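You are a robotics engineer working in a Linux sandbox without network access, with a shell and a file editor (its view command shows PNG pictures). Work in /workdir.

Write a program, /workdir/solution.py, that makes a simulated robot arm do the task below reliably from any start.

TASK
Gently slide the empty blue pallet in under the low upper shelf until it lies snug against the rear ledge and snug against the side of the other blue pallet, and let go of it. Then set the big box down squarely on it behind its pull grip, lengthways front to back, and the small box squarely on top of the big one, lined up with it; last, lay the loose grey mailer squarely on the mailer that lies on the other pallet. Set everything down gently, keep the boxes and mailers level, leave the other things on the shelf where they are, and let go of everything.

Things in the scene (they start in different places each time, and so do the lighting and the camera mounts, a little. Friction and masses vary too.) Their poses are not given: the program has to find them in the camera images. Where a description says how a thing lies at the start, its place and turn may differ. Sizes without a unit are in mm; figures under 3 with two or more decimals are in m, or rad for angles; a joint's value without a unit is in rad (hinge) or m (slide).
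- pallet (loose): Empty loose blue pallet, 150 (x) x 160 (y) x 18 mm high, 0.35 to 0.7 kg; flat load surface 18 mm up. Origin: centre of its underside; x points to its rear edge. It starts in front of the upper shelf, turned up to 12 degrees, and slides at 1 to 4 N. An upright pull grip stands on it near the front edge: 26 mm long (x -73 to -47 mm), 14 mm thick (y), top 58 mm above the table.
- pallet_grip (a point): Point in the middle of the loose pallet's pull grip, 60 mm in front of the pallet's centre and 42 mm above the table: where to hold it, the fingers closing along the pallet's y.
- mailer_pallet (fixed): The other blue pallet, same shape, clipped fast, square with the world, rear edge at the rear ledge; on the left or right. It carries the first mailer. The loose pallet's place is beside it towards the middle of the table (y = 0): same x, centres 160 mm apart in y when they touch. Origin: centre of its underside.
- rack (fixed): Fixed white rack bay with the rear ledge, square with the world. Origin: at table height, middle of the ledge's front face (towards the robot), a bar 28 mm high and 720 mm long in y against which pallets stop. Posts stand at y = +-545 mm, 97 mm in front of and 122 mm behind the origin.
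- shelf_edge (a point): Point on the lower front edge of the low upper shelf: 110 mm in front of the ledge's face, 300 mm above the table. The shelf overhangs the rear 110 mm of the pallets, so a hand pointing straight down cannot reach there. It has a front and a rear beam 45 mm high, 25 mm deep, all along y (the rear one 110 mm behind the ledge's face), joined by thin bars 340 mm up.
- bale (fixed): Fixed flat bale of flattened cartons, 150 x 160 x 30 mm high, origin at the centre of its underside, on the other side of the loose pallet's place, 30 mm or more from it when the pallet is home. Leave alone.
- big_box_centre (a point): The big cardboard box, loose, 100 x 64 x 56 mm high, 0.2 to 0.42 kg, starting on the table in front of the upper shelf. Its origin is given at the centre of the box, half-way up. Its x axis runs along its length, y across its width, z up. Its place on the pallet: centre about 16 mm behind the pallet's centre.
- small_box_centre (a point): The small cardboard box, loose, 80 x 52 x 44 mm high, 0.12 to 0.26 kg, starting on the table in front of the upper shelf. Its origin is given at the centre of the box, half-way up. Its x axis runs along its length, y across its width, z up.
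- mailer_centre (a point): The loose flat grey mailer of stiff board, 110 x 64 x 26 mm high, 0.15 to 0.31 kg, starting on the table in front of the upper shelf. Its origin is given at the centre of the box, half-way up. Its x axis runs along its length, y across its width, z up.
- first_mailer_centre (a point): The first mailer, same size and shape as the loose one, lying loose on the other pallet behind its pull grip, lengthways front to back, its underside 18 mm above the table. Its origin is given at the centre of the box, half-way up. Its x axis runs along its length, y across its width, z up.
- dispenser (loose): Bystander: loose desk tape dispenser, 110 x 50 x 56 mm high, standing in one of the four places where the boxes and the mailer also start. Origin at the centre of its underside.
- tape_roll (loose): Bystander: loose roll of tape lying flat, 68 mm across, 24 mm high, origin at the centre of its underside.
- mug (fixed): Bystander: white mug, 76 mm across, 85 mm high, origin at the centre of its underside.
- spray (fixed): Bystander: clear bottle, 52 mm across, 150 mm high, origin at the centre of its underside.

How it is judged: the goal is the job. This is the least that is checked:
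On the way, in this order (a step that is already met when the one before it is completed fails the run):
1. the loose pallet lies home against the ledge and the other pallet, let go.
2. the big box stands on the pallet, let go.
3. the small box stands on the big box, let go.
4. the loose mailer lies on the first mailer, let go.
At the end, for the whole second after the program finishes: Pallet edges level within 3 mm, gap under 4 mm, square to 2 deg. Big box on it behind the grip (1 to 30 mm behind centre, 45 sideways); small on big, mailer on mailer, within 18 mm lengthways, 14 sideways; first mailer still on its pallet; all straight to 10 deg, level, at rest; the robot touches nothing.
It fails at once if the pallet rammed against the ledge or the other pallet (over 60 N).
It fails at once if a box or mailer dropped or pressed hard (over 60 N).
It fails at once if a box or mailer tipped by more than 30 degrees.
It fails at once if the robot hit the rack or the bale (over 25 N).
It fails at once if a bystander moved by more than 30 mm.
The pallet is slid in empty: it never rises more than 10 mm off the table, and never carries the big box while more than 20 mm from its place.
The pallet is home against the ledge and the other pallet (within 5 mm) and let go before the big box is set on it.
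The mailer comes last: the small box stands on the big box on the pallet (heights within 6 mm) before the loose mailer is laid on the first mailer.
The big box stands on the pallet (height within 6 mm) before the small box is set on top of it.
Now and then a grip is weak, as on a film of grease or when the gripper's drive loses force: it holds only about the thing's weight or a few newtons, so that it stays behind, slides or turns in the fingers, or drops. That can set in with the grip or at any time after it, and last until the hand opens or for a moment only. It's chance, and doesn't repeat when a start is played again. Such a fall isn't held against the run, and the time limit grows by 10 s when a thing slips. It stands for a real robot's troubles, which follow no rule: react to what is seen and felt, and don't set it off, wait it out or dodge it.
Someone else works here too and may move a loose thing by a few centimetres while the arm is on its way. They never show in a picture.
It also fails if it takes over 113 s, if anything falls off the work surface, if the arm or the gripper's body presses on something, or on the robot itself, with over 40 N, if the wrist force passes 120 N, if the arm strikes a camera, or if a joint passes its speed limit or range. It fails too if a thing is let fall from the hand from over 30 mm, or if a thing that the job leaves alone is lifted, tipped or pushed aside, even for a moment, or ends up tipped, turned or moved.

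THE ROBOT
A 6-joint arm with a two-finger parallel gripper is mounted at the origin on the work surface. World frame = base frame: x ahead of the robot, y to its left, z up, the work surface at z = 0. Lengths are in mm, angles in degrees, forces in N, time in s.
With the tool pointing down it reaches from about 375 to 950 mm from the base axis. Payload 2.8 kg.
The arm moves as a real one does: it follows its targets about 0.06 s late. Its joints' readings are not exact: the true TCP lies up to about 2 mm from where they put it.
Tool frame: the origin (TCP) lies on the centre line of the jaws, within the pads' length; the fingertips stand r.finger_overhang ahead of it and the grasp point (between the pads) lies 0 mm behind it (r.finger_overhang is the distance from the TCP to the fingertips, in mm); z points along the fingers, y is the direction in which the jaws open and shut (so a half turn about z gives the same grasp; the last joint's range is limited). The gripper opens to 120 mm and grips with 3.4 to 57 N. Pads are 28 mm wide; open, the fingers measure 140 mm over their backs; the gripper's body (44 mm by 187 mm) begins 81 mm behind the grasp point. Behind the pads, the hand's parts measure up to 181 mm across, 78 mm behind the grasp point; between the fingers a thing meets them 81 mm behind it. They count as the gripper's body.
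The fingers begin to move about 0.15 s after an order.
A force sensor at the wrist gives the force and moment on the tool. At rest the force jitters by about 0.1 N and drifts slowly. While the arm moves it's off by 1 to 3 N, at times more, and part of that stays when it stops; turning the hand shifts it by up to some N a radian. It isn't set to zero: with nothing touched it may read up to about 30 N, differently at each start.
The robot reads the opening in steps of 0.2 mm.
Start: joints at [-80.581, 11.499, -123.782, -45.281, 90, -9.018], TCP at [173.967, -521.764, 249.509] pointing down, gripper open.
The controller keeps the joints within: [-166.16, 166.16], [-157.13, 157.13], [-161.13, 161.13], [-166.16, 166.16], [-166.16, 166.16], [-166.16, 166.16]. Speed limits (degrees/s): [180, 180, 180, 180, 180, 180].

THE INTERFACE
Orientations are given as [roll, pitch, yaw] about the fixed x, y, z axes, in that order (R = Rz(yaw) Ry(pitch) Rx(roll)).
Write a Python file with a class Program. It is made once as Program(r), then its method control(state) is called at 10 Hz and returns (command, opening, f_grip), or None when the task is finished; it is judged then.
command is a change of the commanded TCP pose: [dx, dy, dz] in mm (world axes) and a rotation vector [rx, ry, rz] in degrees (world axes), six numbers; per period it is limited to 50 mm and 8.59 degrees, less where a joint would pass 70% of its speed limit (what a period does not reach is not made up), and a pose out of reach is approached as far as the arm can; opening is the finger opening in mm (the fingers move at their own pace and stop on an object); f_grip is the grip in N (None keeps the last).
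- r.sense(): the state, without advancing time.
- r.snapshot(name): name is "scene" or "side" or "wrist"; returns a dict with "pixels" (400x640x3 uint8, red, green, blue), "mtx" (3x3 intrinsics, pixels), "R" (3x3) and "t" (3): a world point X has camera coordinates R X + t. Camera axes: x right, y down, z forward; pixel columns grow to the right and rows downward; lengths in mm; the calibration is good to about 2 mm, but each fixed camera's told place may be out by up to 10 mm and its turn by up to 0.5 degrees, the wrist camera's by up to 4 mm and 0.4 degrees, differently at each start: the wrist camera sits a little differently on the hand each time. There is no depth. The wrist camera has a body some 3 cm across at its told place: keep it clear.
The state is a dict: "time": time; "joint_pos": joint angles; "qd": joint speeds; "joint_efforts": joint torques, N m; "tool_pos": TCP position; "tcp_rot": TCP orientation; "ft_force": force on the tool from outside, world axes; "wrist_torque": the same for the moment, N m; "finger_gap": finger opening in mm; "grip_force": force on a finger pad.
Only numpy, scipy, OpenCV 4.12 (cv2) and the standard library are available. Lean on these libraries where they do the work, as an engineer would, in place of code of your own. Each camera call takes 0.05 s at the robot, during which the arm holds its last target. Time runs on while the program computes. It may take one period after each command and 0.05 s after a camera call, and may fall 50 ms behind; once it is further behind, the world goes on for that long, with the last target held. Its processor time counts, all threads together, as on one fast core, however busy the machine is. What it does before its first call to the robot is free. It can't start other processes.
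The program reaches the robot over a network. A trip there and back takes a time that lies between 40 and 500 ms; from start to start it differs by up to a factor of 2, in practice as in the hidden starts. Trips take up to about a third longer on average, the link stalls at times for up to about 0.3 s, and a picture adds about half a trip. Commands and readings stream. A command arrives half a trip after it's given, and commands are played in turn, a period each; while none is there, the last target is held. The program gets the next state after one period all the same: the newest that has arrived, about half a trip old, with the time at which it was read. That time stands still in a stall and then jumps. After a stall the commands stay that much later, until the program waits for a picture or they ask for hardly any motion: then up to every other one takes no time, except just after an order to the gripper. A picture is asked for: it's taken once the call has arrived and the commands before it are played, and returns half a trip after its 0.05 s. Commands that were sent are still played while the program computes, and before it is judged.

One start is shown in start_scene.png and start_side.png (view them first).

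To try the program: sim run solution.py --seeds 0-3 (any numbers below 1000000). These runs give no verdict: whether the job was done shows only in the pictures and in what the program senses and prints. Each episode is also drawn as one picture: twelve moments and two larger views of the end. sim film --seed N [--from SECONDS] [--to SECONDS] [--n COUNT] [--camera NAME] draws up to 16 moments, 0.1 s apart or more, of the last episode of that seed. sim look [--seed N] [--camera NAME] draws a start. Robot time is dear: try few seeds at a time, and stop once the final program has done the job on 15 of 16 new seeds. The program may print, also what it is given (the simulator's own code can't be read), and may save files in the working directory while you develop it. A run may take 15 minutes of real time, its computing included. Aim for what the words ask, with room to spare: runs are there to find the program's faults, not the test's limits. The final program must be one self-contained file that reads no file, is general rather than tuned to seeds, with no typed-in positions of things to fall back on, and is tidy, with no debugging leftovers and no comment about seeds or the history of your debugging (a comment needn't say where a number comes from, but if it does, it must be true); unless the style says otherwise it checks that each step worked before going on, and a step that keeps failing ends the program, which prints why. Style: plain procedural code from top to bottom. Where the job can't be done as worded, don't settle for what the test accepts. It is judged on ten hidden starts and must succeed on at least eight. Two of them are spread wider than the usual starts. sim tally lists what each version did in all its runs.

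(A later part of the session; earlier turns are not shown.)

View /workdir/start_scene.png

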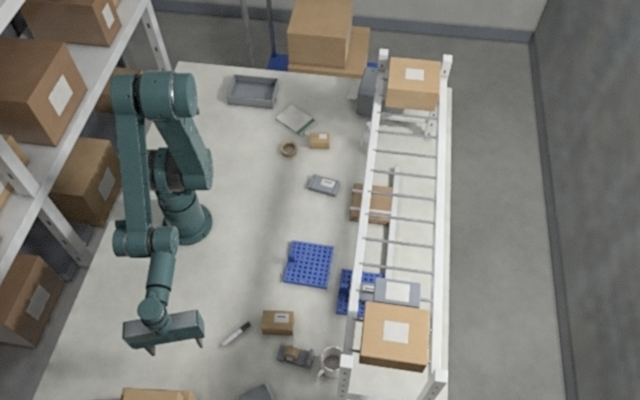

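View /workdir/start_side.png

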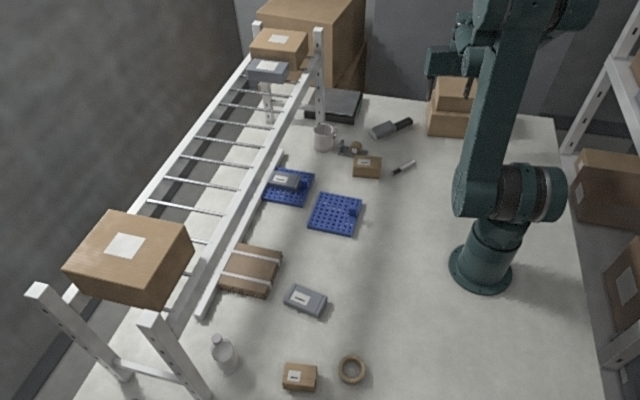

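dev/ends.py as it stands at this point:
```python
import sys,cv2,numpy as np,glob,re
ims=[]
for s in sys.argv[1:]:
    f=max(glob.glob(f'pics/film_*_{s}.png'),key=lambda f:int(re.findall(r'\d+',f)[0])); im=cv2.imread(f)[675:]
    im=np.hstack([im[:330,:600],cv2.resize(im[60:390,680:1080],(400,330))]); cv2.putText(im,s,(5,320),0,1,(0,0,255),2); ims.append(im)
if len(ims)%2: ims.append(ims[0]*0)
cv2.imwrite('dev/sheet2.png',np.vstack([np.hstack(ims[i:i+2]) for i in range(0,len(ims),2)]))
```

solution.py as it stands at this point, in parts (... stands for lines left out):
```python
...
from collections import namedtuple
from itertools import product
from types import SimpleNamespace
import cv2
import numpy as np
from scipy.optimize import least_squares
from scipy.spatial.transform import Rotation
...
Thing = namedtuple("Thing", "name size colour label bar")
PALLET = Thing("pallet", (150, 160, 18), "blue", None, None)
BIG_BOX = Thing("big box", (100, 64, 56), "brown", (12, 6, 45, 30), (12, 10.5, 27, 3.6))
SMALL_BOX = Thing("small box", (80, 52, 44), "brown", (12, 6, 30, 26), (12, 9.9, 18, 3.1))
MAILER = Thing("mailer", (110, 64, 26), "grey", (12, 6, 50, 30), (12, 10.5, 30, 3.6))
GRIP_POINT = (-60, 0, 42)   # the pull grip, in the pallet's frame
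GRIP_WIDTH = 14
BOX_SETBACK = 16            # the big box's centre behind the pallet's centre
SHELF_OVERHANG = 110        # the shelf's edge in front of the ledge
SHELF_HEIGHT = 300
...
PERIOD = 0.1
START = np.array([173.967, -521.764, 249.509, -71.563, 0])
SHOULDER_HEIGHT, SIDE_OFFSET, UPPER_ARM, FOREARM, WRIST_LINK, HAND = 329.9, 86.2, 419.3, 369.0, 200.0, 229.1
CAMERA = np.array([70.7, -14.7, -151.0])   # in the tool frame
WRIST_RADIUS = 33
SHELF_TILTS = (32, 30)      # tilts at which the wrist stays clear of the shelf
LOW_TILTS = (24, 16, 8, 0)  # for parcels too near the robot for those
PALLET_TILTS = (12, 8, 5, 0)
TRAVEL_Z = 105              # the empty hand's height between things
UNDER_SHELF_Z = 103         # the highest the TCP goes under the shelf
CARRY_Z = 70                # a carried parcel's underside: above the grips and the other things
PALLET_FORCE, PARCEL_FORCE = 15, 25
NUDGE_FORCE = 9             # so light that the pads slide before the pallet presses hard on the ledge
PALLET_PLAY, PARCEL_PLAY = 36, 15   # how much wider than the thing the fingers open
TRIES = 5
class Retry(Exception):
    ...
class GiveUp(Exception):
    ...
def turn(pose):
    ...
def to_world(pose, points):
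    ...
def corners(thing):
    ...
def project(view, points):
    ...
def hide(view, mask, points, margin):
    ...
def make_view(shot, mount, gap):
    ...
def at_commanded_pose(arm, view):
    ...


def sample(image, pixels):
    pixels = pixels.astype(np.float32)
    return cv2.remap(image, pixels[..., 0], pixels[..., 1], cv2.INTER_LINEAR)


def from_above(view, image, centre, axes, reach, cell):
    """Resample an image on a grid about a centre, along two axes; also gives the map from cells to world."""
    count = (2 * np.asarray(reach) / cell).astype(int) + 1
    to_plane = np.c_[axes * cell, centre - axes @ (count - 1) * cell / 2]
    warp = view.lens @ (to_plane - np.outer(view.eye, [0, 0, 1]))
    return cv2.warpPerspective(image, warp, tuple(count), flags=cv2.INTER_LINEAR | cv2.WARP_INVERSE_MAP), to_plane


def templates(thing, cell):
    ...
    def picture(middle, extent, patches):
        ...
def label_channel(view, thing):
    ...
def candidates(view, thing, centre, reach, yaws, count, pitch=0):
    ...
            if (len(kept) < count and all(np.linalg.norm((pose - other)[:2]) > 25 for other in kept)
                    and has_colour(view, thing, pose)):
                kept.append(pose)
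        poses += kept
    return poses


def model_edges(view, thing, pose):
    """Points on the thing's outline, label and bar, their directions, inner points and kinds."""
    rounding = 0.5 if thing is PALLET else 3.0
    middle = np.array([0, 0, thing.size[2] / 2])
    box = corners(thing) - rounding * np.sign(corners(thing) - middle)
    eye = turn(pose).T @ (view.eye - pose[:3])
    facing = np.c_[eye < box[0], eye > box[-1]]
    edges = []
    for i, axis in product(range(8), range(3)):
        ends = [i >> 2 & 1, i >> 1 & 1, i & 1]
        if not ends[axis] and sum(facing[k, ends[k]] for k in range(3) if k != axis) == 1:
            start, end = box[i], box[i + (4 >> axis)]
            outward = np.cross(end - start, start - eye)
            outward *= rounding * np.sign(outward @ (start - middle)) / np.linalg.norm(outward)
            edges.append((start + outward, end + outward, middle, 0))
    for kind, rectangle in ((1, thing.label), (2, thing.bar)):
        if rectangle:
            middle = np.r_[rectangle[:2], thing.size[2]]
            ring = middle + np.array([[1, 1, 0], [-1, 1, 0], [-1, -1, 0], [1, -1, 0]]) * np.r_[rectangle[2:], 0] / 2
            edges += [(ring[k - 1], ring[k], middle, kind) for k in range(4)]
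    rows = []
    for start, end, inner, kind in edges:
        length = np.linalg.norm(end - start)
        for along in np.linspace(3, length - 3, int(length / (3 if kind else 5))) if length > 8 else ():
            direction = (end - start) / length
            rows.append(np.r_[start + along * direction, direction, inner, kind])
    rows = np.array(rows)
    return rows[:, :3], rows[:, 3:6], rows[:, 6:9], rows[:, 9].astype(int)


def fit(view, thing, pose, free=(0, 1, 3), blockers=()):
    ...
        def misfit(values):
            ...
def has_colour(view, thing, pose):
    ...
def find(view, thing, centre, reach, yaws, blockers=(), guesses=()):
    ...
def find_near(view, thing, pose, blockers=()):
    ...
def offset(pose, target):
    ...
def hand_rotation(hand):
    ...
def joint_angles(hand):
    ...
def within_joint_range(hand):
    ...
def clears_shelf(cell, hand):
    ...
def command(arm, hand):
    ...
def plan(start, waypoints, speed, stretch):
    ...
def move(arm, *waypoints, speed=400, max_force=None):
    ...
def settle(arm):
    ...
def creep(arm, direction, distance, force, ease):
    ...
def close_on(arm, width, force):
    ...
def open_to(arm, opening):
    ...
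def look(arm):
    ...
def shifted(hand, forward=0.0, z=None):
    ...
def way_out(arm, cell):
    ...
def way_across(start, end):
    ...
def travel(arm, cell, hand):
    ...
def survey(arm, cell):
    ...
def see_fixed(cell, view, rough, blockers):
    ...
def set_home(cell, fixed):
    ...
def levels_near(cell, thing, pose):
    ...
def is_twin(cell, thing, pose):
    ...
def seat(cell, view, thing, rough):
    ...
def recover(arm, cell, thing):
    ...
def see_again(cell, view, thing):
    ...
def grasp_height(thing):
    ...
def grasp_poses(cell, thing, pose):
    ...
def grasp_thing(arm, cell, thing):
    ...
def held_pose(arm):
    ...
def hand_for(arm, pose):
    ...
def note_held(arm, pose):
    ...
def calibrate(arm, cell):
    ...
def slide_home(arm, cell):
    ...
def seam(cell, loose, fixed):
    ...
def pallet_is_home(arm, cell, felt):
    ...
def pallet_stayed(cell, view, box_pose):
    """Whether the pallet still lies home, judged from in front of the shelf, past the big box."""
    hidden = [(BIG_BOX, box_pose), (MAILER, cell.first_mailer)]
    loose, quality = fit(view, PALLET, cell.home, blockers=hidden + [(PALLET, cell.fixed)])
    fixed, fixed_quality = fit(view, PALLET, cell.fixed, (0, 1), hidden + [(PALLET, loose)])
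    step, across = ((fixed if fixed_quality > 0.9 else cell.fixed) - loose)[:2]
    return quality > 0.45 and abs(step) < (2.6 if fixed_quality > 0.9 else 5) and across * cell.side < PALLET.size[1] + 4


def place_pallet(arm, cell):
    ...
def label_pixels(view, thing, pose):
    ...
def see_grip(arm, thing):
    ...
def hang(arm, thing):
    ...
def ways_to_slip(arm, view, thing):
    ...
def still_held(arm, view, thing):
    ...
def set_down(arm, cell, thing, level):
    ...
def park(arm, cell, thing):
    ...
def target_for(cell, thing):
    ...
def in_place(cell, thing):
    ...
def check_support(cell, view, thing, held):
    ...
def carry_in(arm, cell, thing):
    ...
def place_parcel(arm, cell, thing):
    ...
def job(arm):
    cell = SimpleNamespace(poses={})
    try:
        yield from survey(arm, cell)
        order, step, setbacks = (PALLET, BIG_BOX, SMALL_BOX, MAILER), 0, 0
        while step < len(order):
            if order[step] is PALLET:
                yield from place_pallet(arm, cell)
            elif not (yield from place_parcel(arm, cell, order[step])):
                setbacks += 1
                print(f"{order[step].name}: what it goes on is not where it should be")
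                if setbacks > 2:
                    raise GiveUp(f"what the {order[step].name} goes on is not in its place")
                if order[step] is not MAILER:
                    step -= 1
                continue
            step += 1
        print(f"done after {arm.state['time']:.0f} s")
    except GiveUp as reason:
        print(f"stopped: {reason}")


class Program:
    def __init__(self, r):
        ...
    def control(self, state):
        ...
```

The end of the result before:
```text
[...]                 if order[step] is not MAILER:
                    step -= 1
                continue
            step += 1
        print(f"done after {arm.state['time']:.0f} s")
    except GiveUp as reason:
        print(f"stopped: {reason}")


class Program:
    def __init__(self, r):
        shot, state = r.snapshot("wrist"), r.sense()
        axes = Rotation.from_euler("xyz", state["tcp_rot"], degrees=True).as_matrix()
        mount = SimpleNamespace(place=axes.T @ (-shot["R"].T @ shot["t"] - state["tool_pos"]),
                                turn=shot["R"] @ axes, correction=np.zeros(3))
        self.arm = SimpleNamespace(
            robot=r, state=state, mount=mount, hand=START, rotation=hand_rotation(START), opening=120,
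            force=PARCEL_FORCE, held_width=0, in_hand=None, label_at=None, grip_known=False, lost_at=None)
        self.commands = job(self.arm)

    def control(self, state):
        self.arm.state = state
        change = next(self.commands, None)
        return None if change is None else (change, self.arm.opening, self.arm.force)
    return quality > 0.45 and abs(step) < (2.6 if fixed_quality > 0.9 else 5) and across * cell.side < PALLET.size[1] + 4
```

```bash
cd /workdir; python3 - <<'E'
exec(open('dev/ed.py').read())
import re
rep("= 15, 25\n","= 15, 21\n")
rep('''    return quality > 0.45 and abs(step) < (2.6 if fixed_quality > 0.9 else 5) and across * cell.side < PALLET.size[1] + 4
''','''    tolerance = 2.6 if fixed_quality > 0.9 else 5
    return quality > 0.45 and abs(step) < tolerance and across * cell.side - PALLET.size[1] < 4
''')
i=s.index("def from_above"); j=s.index("def model_edges")
s=s[:i]+re.sub(r"\bcell\b","spacing",s[i:j])+s[j:]
rep("the map from cells to world","the map from grid to world")
rep('''        x, y = np.meshgrid(middle[0] + np.arange(-nx, nx + 1) * spacing, middle[1] + np.arange(-ny, ny + 1) * spacing)
''','''        x, y = np.meshgrid(middle[0] + np.arange(-nx, nx + 1) * spacing,
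                           middle[1] + np.arange(-ny, ny + 1) * spacing)
''')
rep('''"""Points on the thing's outline, label and bar, their directions, inner points and kinds."""''','''"""Points on the outline (kind 0), label (1) and bar (2), each with its direction, a point inside and its kind."""''')
rep('''    cell = SimpleNamespace(poses={})
''','''    """The steps in order. `cell` holds what has been seen of the work cell, `arm` the robot's side."""
    cell = SimpleNamespace(poses={})
''')
save()
E
awk 'length>120' solution.py; sed -n 298,420p solution.py | head -5; sim run solution.py --seeds 100-107
```

```text
    up = wrist[2] - WRIST_LINK * np.sin(lean) - SHOULDER_HEIGHT
    elbow = np.arccos(np.clip((out**2 + up**2 - UPPER_ARM**2 - FOREARM**2) / (2 * UPPER_ARM * FOREARM), -1, 1))
    shoulder = np.arctan2(out, up) - np.arctan2(FOREARM * np.sin(elbow), UPPER_ARM + FOREARM * np.cos(elbow))
    angles = np.degrees([base, shoulder, -elbow, np.pi / 2 - lean - shoulder - elbow, base])
    return angles - [0, 0, 0, 0, hand[3]], out
seed 100: ran (67.2 s, 0.73 s of it while the program computed)
  peaks (forces smoothed over 0.04 s; joint_speed as a share of its limit): {'wrist_N': 21.19, 'joint_speed': 0.44}
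  printed:
    pallet: step -0.0 mm, gap -0.3 mm, skew -0.1 deg, contacts felt: True
    big box: the grip is weak
    big box: -0.0 mm lengthways, -1.0 mm sideways, -0.4 deg from its place
    small box: -0.4 mm lengthways, -0.8 mm sideways, -0.6 deg from its place
    mailer: -0.3 mm lengthways, -1.0 mm sideways, -0.2 deg from its place
    done after 66 s
seed 101: ran (76.18 s, 1.27 s of it while the program computed)
  peaks (forces smoothed over 0.04 s; joint_speed as a share of its limit): {'wrist_N': 20.0, 'joint_speed': 0.4}
  printed:
    pallet: step +0.2 mm, gap -0.2 mm, skew -0.1 deg, contacts felt: True
    big box: -0.2 mm lengthways, -0.2 mm sideways, -0.3 deg from its place
    small box: it slipped on lifting
    small box: -0.6 mm lengthways, +0.4 mm sideways, -1.8 deg from its place
    mailer: -0.9 mm lengthways, -0.1 mm sideways, -0.2 deg from its place
    done after 75 s
seed 102: ran (85.0 s, 1.02 s of it while the program computed)
  peaks (forces smoothed over 0.04 s; joint_speed as a share of its limit): {'wrist_N': 17.89, 'joint_speed': 0.4}; upsets: ['pallet was moved 26 mm at 7.9 s']
  printed:
    pallet: step -3.8 mm, gap -0.4 mm, skew +0.2 deg, contacts felt: False
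    pallet: step -0.2 mm, gap -0.6 mm, skew -0.1 deg, contacts felt: True
    big box: +1.0 mm lengthways, -0.7 mm sideways, -0.2 deg from its place
    small box: +0.6 mm lengthways, -0.3 mm sideways, -0.8 deg from its place
    mailer: +1.3 mm lengthways, -0.6 mm sideways, -0.4 deg from its place
    done after 84 s
seed 103: ran (68.13 s, 0.86 s of it while the program computed)
  peaks (forces smoothed over 0.04 s; joint_speed as a share of its limit): {'wrist_N': 21.69, 'joint_speed': 0.4}; upsets: ['pallet was moved 18 mm at 6.6 s']
  printed:
    pallet: step +0.1 mm, gap +0.4 mm, skew -0.1 deg, contacts felt: True
    big box: +0.2 mm lengthways, -0.9 mm sideways, -0.3 deg from its place
    small box: +0.4 mm lengthways, -0.8 mm sideways, +0.1 deg from its place
    mailer: -0.2 mm lengthways, -0.7 mm sideways, -0.1 deg from its place
    done after 67 s
seed 104: ran (75.41 s, 1.18 s of it while the program computed)
  peaks (forces smoothed over 0.04 s; joint_speed as a share of its limit): {'wrist_N': 16.4, 'joint_speed': 0.4}
  printed:
    pallet: step +0.1 mm, gap -0.4 mm, skew +0.0 deg, contacts felt: True
    big box: +0.7 mm lengthways, -0.9 mm sideways, -0.3 deg from its place
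    small box: it slipped on lifting
    small box: +0.5 mm lengthways, -0.6 mm sideways, -0.4 deg from its place
    mailer: +1.0 mm lengthways, -0.7 mm sideways, -0.3 deg from its place
    done after 74 s
seed 105: ran (67.43 s, 1.34 s of it while the program computed)
  peaks (forces smoothed over 0.04 s; joint_speed as a share of its limit): {'wrist_N': 17.24, 'joint_speed': 0.54}; upsets: ['pallet was moved 29 mm at 7.6 s']
  printed:
    pallet: step -0.4 mm, gap -0.3 mm, skew -0.0 deg, contacts felt: True
    big box: +1.3 mm lengthways, +0.0 mm sideways, +0.5 deg from its place
    small box: +0.9 mm lengthways, +0.2 mm sideways, +0.1 deg from its place
    mailer: +1.8 mm lengthways, +0.3 mm sideways, +0.2 deg from its place
    done after 66 s
seed 106: ran (68.73 s, 1.05 s of it while the program computed)
  peaks (forces smoothed over 0.04 s; joint_speed as a share of its limit): {'wrist_N': 17.19, 'joint_speed': 0.4}
  printed:
    pallet: step -0.0 mm, gap -0.2 mm, skew +0.1 deg, contacts felt: True
    big box: +0.9 mm lengthways, -0.5 mm sideways, -0.4 deg from its place
    small box: +0.8 mm lengthways, -0.5 mm sideways, -0.4 deg from its place
    mailer: +1.9 mm lengthways, -0.4 mm sideways, -0.3 deg from its place
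    done after 67 s
seed 107: ran (64.0 s, 0.73 s of it while the program computed)
  peaks (forces smoothed over 0.04 s; joint_speed as a share of its limit): {'wrist_N': 18.24, 'joint_speed': 0.48}
  printed:
    pallet: step -0.3 mm, gap +0.0 mm, skew +0.3 deg, contacts felt: True
    big box: +1.7 mm lengthways, +0.0 mm sideways, -0.4 deg from its place
    small box: +1.4 mm lengthways, +0.4 mm sideways, -1.3 deg from its place
    mailer: +1.0 mm lengthways, -0.2 mm sideways, -0.3 deg from its place
    done after 63 s
seed 100 drawn, picture: /workdir/pics/film_34_100.png
seed 101 drawn, picture: /workdir/pics/film_34_101.png
seed 102 drawn, picture: /workdir/pics/film_34_102.png
seed 103 drawn, picture: /workdir/pics/film_34_103.png
seed 104 drawn, picture: /workdir/pics/film_34_104.png
seed 105 drawn, picture: /workdir/pics/film_34_105.png
seed 106 drawn, picture: /workdir/pics/film_34_106.png
seed 107 drawn, picture: /workdir/pics/film_34_107.png
8 run
```

```bash
cd /workdir; python3 dev/ends.py 100 101 102 103 104 105 106 107; sim film --seed 102 --from 15 --to 30 --n 16 --camera wrist; sim film --seed 101 --from 38 --to 45.5 --n 16 --camera wrist;  sim film --seed 104 --from 38 --to 45.5 --n 16 --camera wrist
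```

View /workdir/dev/sheet2.png

```text
picture: /workdir/pics/part_0_102.png
picture: /workdir/pics/part_1_101.png
picture: /workdir/pics/part_2_104.png
```

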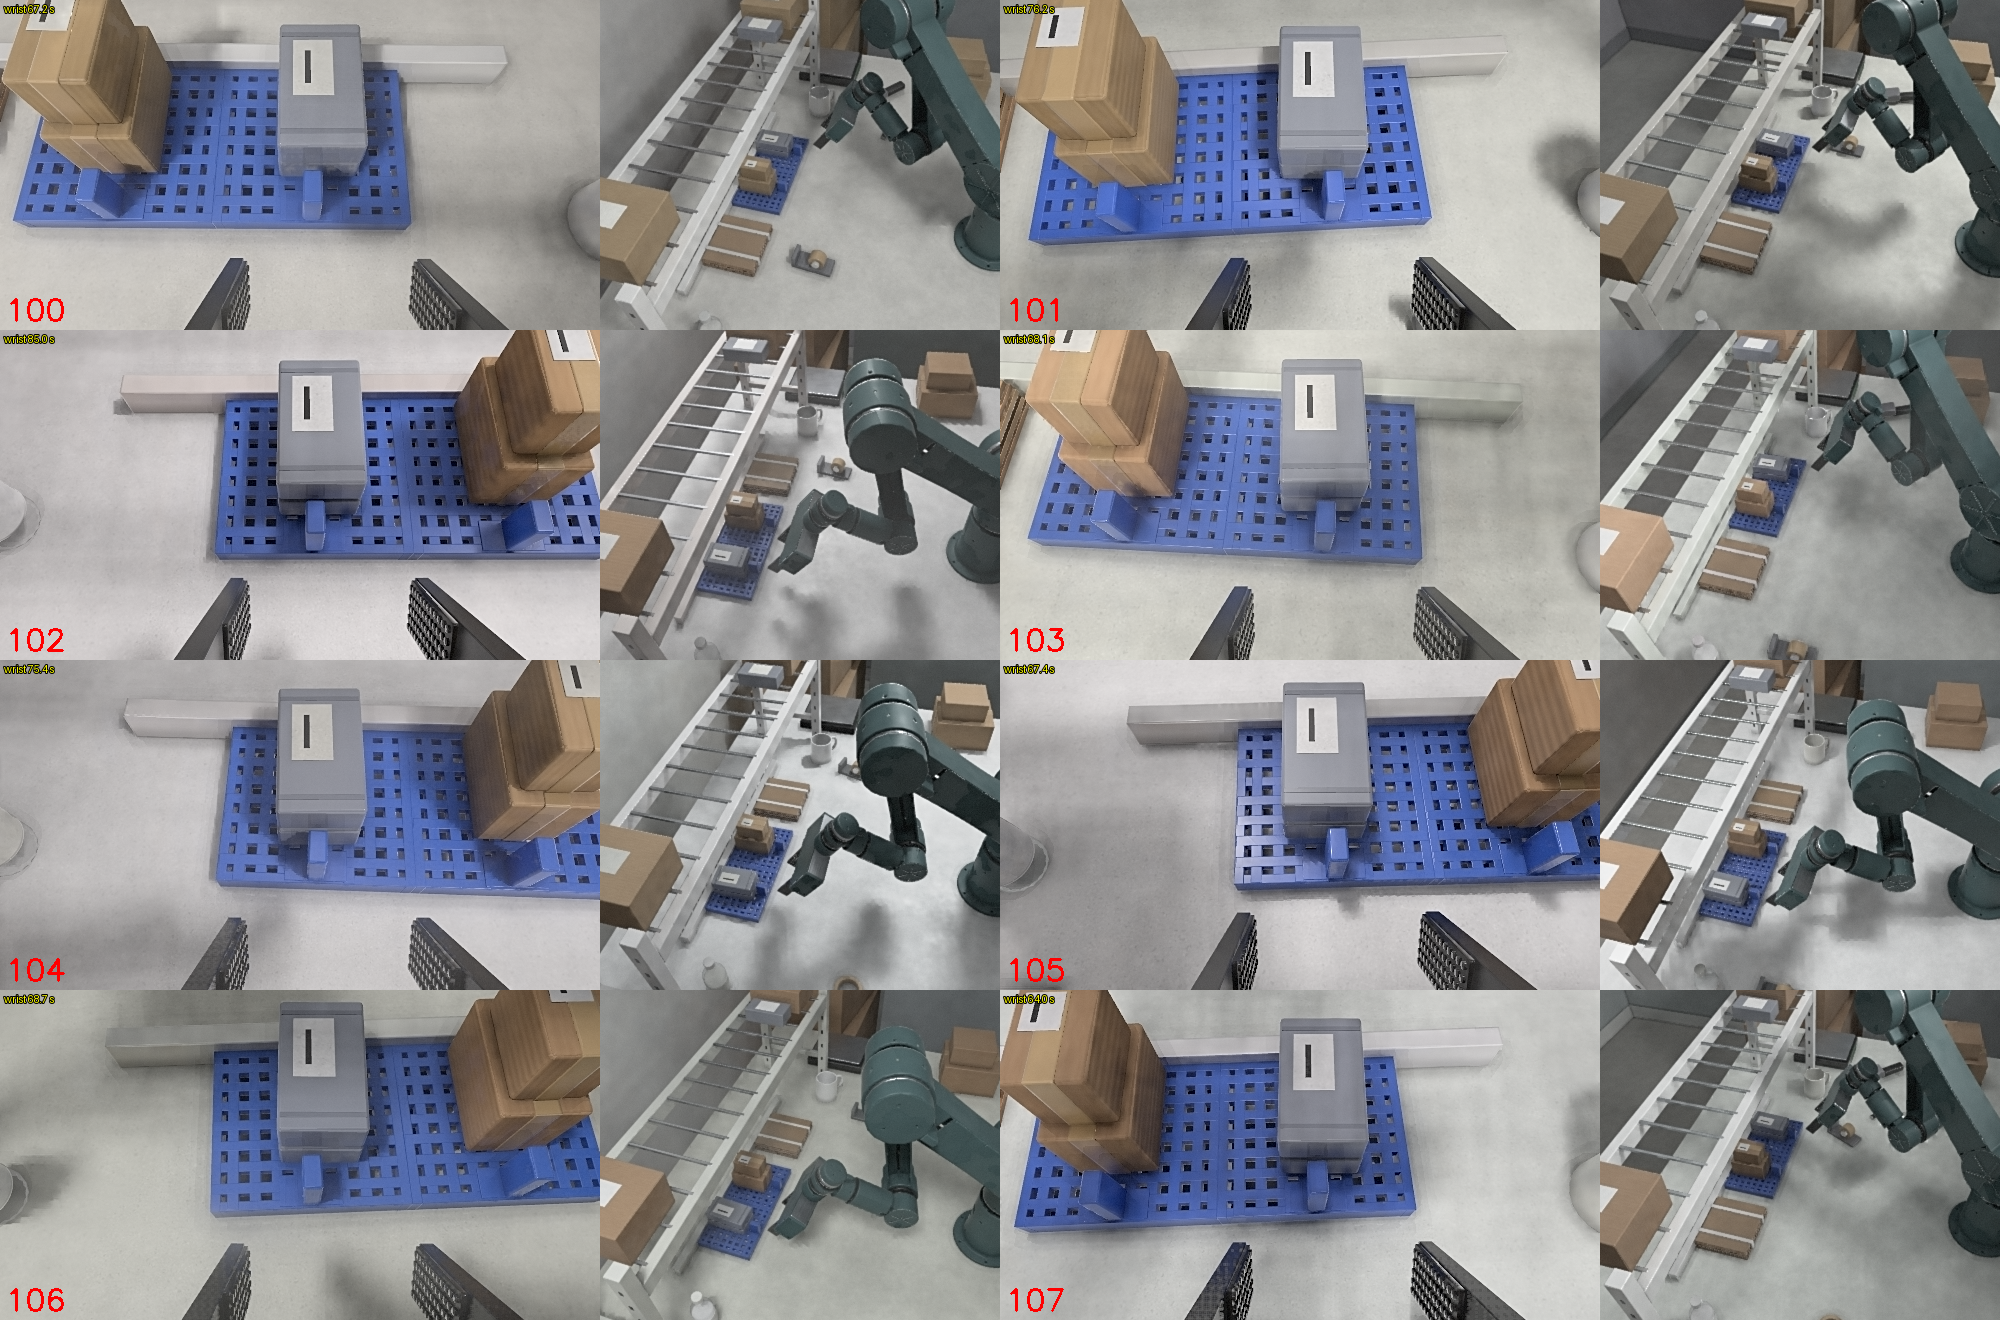

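View /workdir/pics/part_0_102.png

View /workdir/pics/part_1_101.png

View /workdir/pics/part_2_104.png

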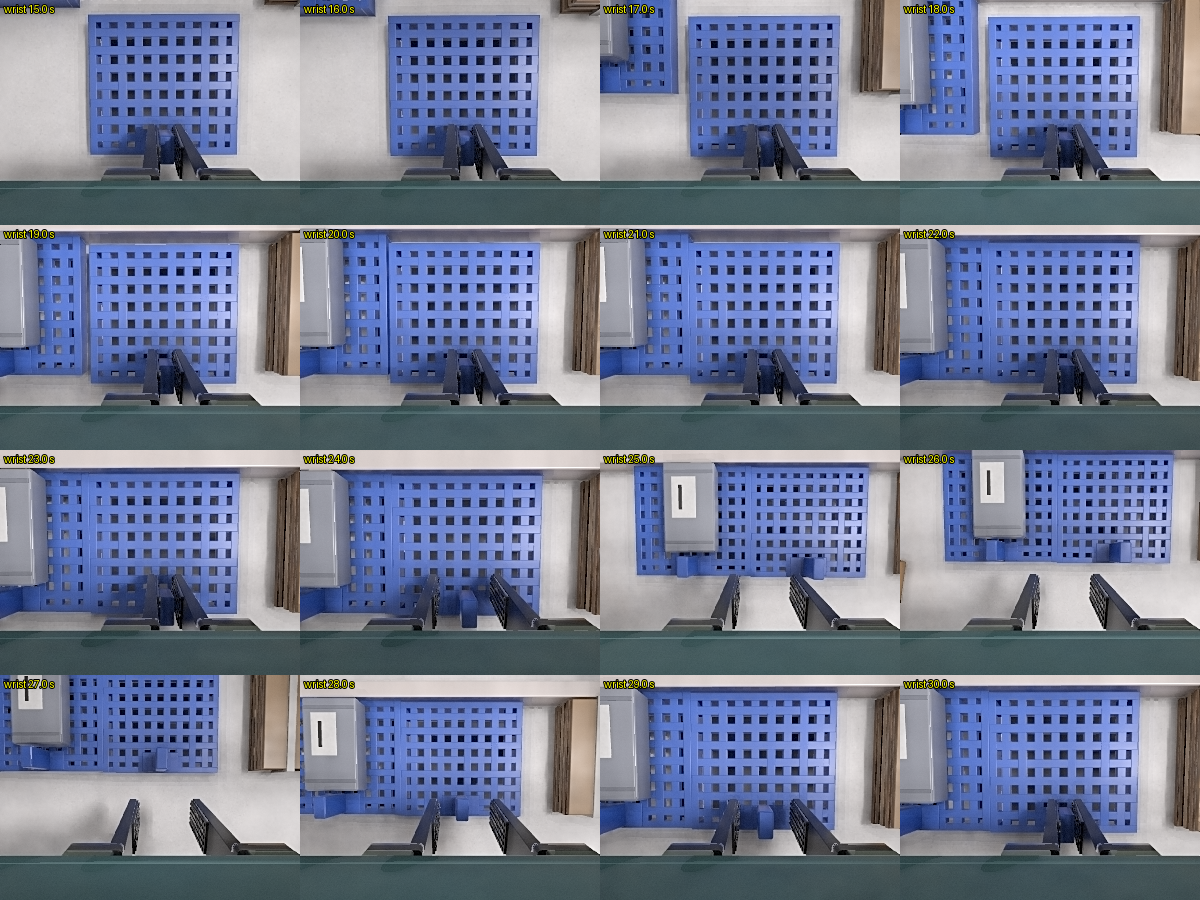

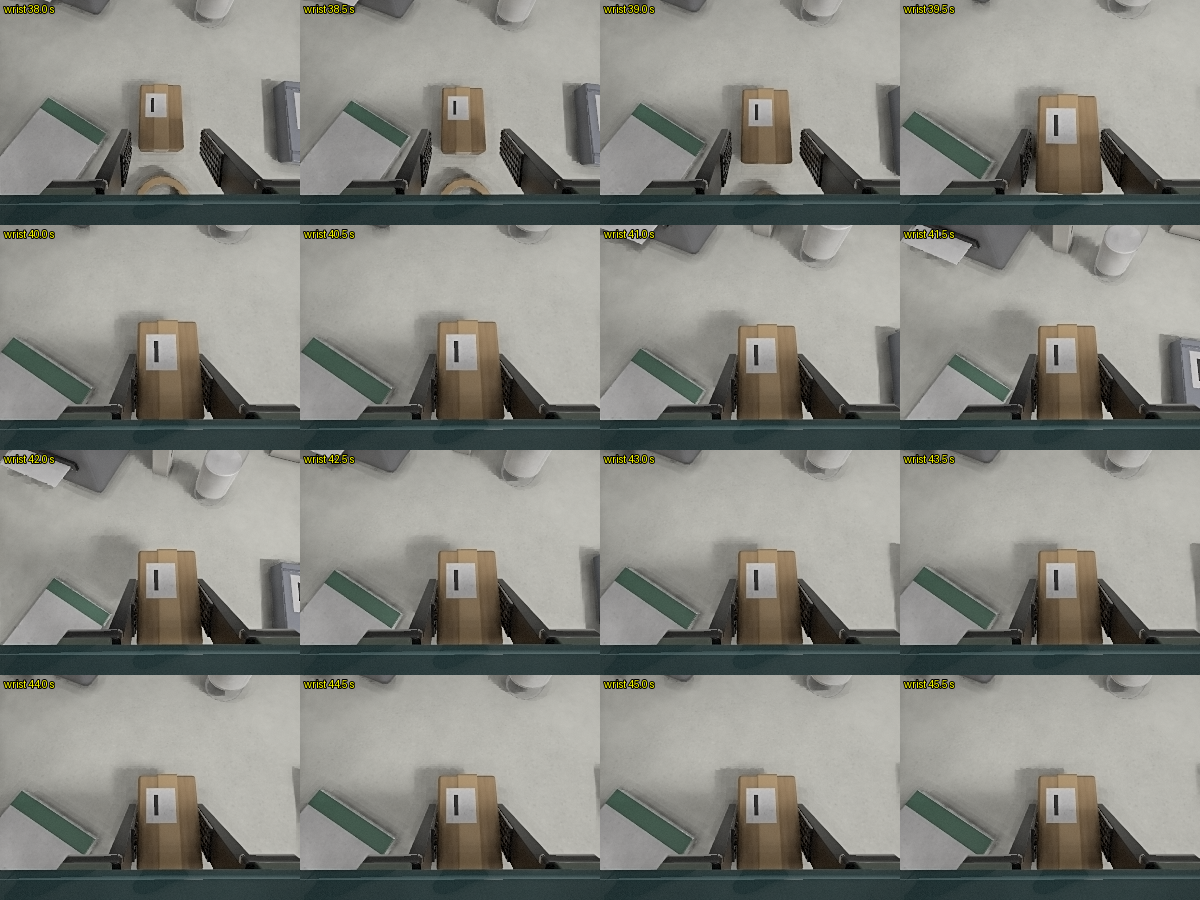

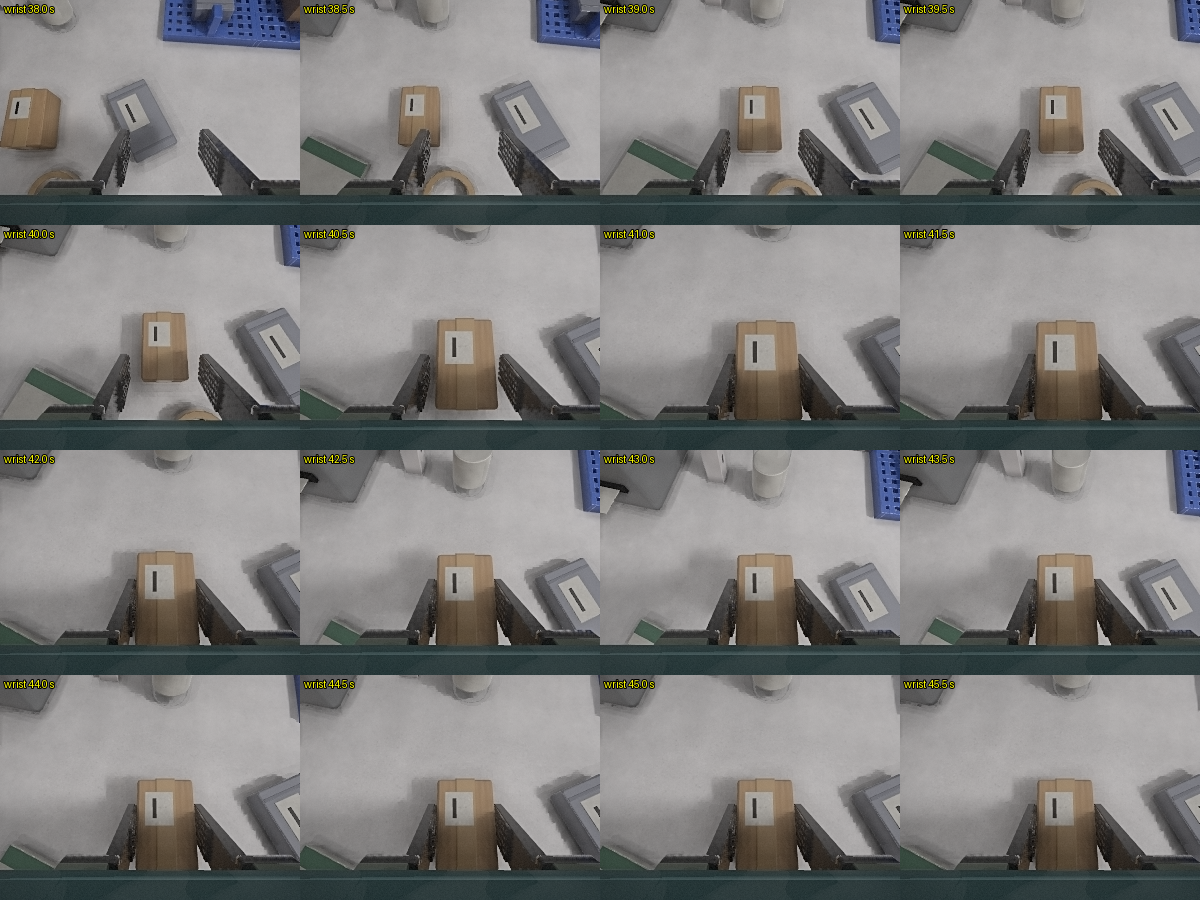

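```bash
cd /workdir && sim run solution.py --seeds 108-115 2>&1 | tail -150
```

```text
seed 108: ran (83.08 s, 0.88 s of it while the program computed)
  peaks (forces smoothed over 0.04 s; joint_speed as a share of its limit): {'wrist_N': 18.9, 'joint_speed': 0.4}; upsets: ['pallet was moved 27 mm at 6.5 s']
  printed:
    pallet: step -0.2 mm, gap +8.9 mm, skew +0.0 deg, contacts felt: False
    pallet: step -0.3 mm, gap +0.2 mm, skew -0.1 deg, contacts felt: True
    big box: +0.7 mm lengthways, -1.2 mm sideways, -0.2 deg from its place
    small box: +0.4 mm lengthways, -1.0 mm sideways, +0.1 deg from its place
    mailer: +0.2 mm lengthways, -1.0 mm sideways, -0.2 deg from its place
    done after 82 s
seed 109: ran (63.22 s, 0.67 s of it while the program computed)
  peaks (forces smoothed over 0.04 s; joint_speed as a share of its limit): {'wrist_N': 18.39, 'joint_speed': 0.49}
  printed:
    pallet: step +0.2 mm, gap -0.1 mm, skew -0.0 deg, contacts felt: True
    big box: +1.3 mm lengthways, -1.5 mm sideways, -0.1 deg from its place
    small box: +1.3 mm lengthways, -1.4 mm sideways, -0.2 deg from its place
    mailer: +0.6 mm lengthways, -1.4 mm sideways, -0.4 deg from its place
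    done after 62 s
seed 110: ran (68.78 s, 0.67 s of it while the program computed)
  peaks (forces smoothed over 0.04 s; joint_speed as a share of its limit): {'wrist_N': 19.91, 'joint_speed': 0.4}
  printed:
    pallet: step -0.3 mm, gap -0.5 mm, skew +0.1 deg, contacts felt: True
    big box: +0.9 mm lengthways, -0.7 mm sideways, -0.3 deg from its place
    small box: +0.1 mm lengthways, -0.1 mm sideways, -1.7 deg from its place
    mailer: -0.0 mm lengthways, -0.7 mm sideways, -0.2 deg from its place
    done after 67 s
seed 111: ran (79.14 s, 0.54 s of it while the program computed)
  peaks (forces smoothed over 0.04 s; joint_speed as a share of its limit): {'wrist_N': 16.78, 'joint_speed': 0.44}
  printed:
    pallet: step +0.2 mm, gap +12.6 mm, skew -0.1 deg, contacts felt: False
    pallet: step +0.2 mm, gap +0.4 mm, skew -0.0 deg, contacts felt: True
    big box: +1.2 mm lengthways, -0.2 mm sideways, -0.0 deg from its place
    small box: +0.8 mm lengthways, +0.2 mm sideways, -0.9 deg from its place
    mailer: +0.7 mm lengthways, -0.2 mm sideways, -0.1 deg from its place
    done after 78 s
seed 112: ran (72.13 s, 0.93 s of it while the program computed)
  peaks (forces smoothed over 0.04 s; joint_speed as a share of its limit): {'wrist_N': 19.09, 'joint_speed': 0.4}
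  printed:
    pallet: step -0.0 mm, gap -0.5 mm, skew -0.2 deg, contacts felt: True
    big box: +1.5 mm lengthways, -0.2 mm sideways, +0.1 deg from its place
    small box: -0.3 mm lengthways, +0.4 mm sideways, -1.0 deg from its place
    mailer: +1.9 mm lengthways, -0.1 mm sideways, +0.6 deg from its place
    done after 71 s
seed 113: ran (68.58 s, 0.8 s of it while the program computed)
  peaks (forces smoothed over 0.04 s; joint_speed as a share of its limit): {'wrist_N': 20.16, 'joint_speed': 0.4}
  printed:
    pallet: step +0.0 mm, gap -0.4 mm, skew -0.0 deg, contacts felt: True
    big box: +0.9 mm lengthways, -1.3 mm sideways, -0.1 deg from its place
    small box: +1.8 mm lengthways, -1.0 mm sideways, +0.1 deg from its place
    mailer: +1.2 mm lengthways, -1.2 mm sideways, -0.1 deg from its place
    done after 67 s
seed 114: ran (77.87 s, 0.77 s of it while the program computed)
  peaks (forces smoothed over 0.04 s; joint_speed as a share of its limit): {'wrist_N': 17.94, 'joint_speed': 0.4}
  printed:
    pallet: step -0.6 mm, gap +0.4 mm, skew +0.2 deg, contacts felt: True
    big box: +1.2 mm lengthways, -0.2 mm sideways, -0.4 deg from its place
    small box: +1.0 mm lengthways, +0.3 mm sideways, -1.4 deg from its place
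    mailer: it slipped on lifting
    mailer: +1.0 mm lengthways, +0.5 mm sideways, -0.1 deg from its place
    done after 76 s
seed 115: ran (71.55 s, 0.94 s of it while the program computed)
  peaks (forces smoothed over 0.04 s; joint_speed as a share of its limit): {'wrist_N': 18.92, 'joint_speed': 0.49}
  printed:
    pallet: step -0.2 mm, gap +0.3 mm, skew +0.1 deg, contacts felt: True
    big box: +2.9 mm lengthways, -0.9 mm sideways, +0.1 deg from its place
    small box: +2.4 mm lengthways, -0.7 mm sideways, -0.3 deg from its place
    mailer: +2.4 mm lengthways, -0.8 mm sideways, +0.4 deg from its place
    done after 70 s
seed 108 drawn, picture: /workdir/pics/film_42_108.png
seed 109 drawn, picture: /workdir/pics/film_42_109.png
seed 110 drawn, picture: /workdir/pics/film_42_110.png
seed 111 drawn, picture: /workdir/pics/film_42_111.png
seed 112 drawn, picture: /workdir/pics/film_42_112.png
seed 113 drawn, picture: /workdir/pics/film_42_113.png
seed 114 drawn, picture: /workdir/pics/film_42_114.png
seed 115 drawn, picture: /workdir/pics/film_42_115.png
8 run
```

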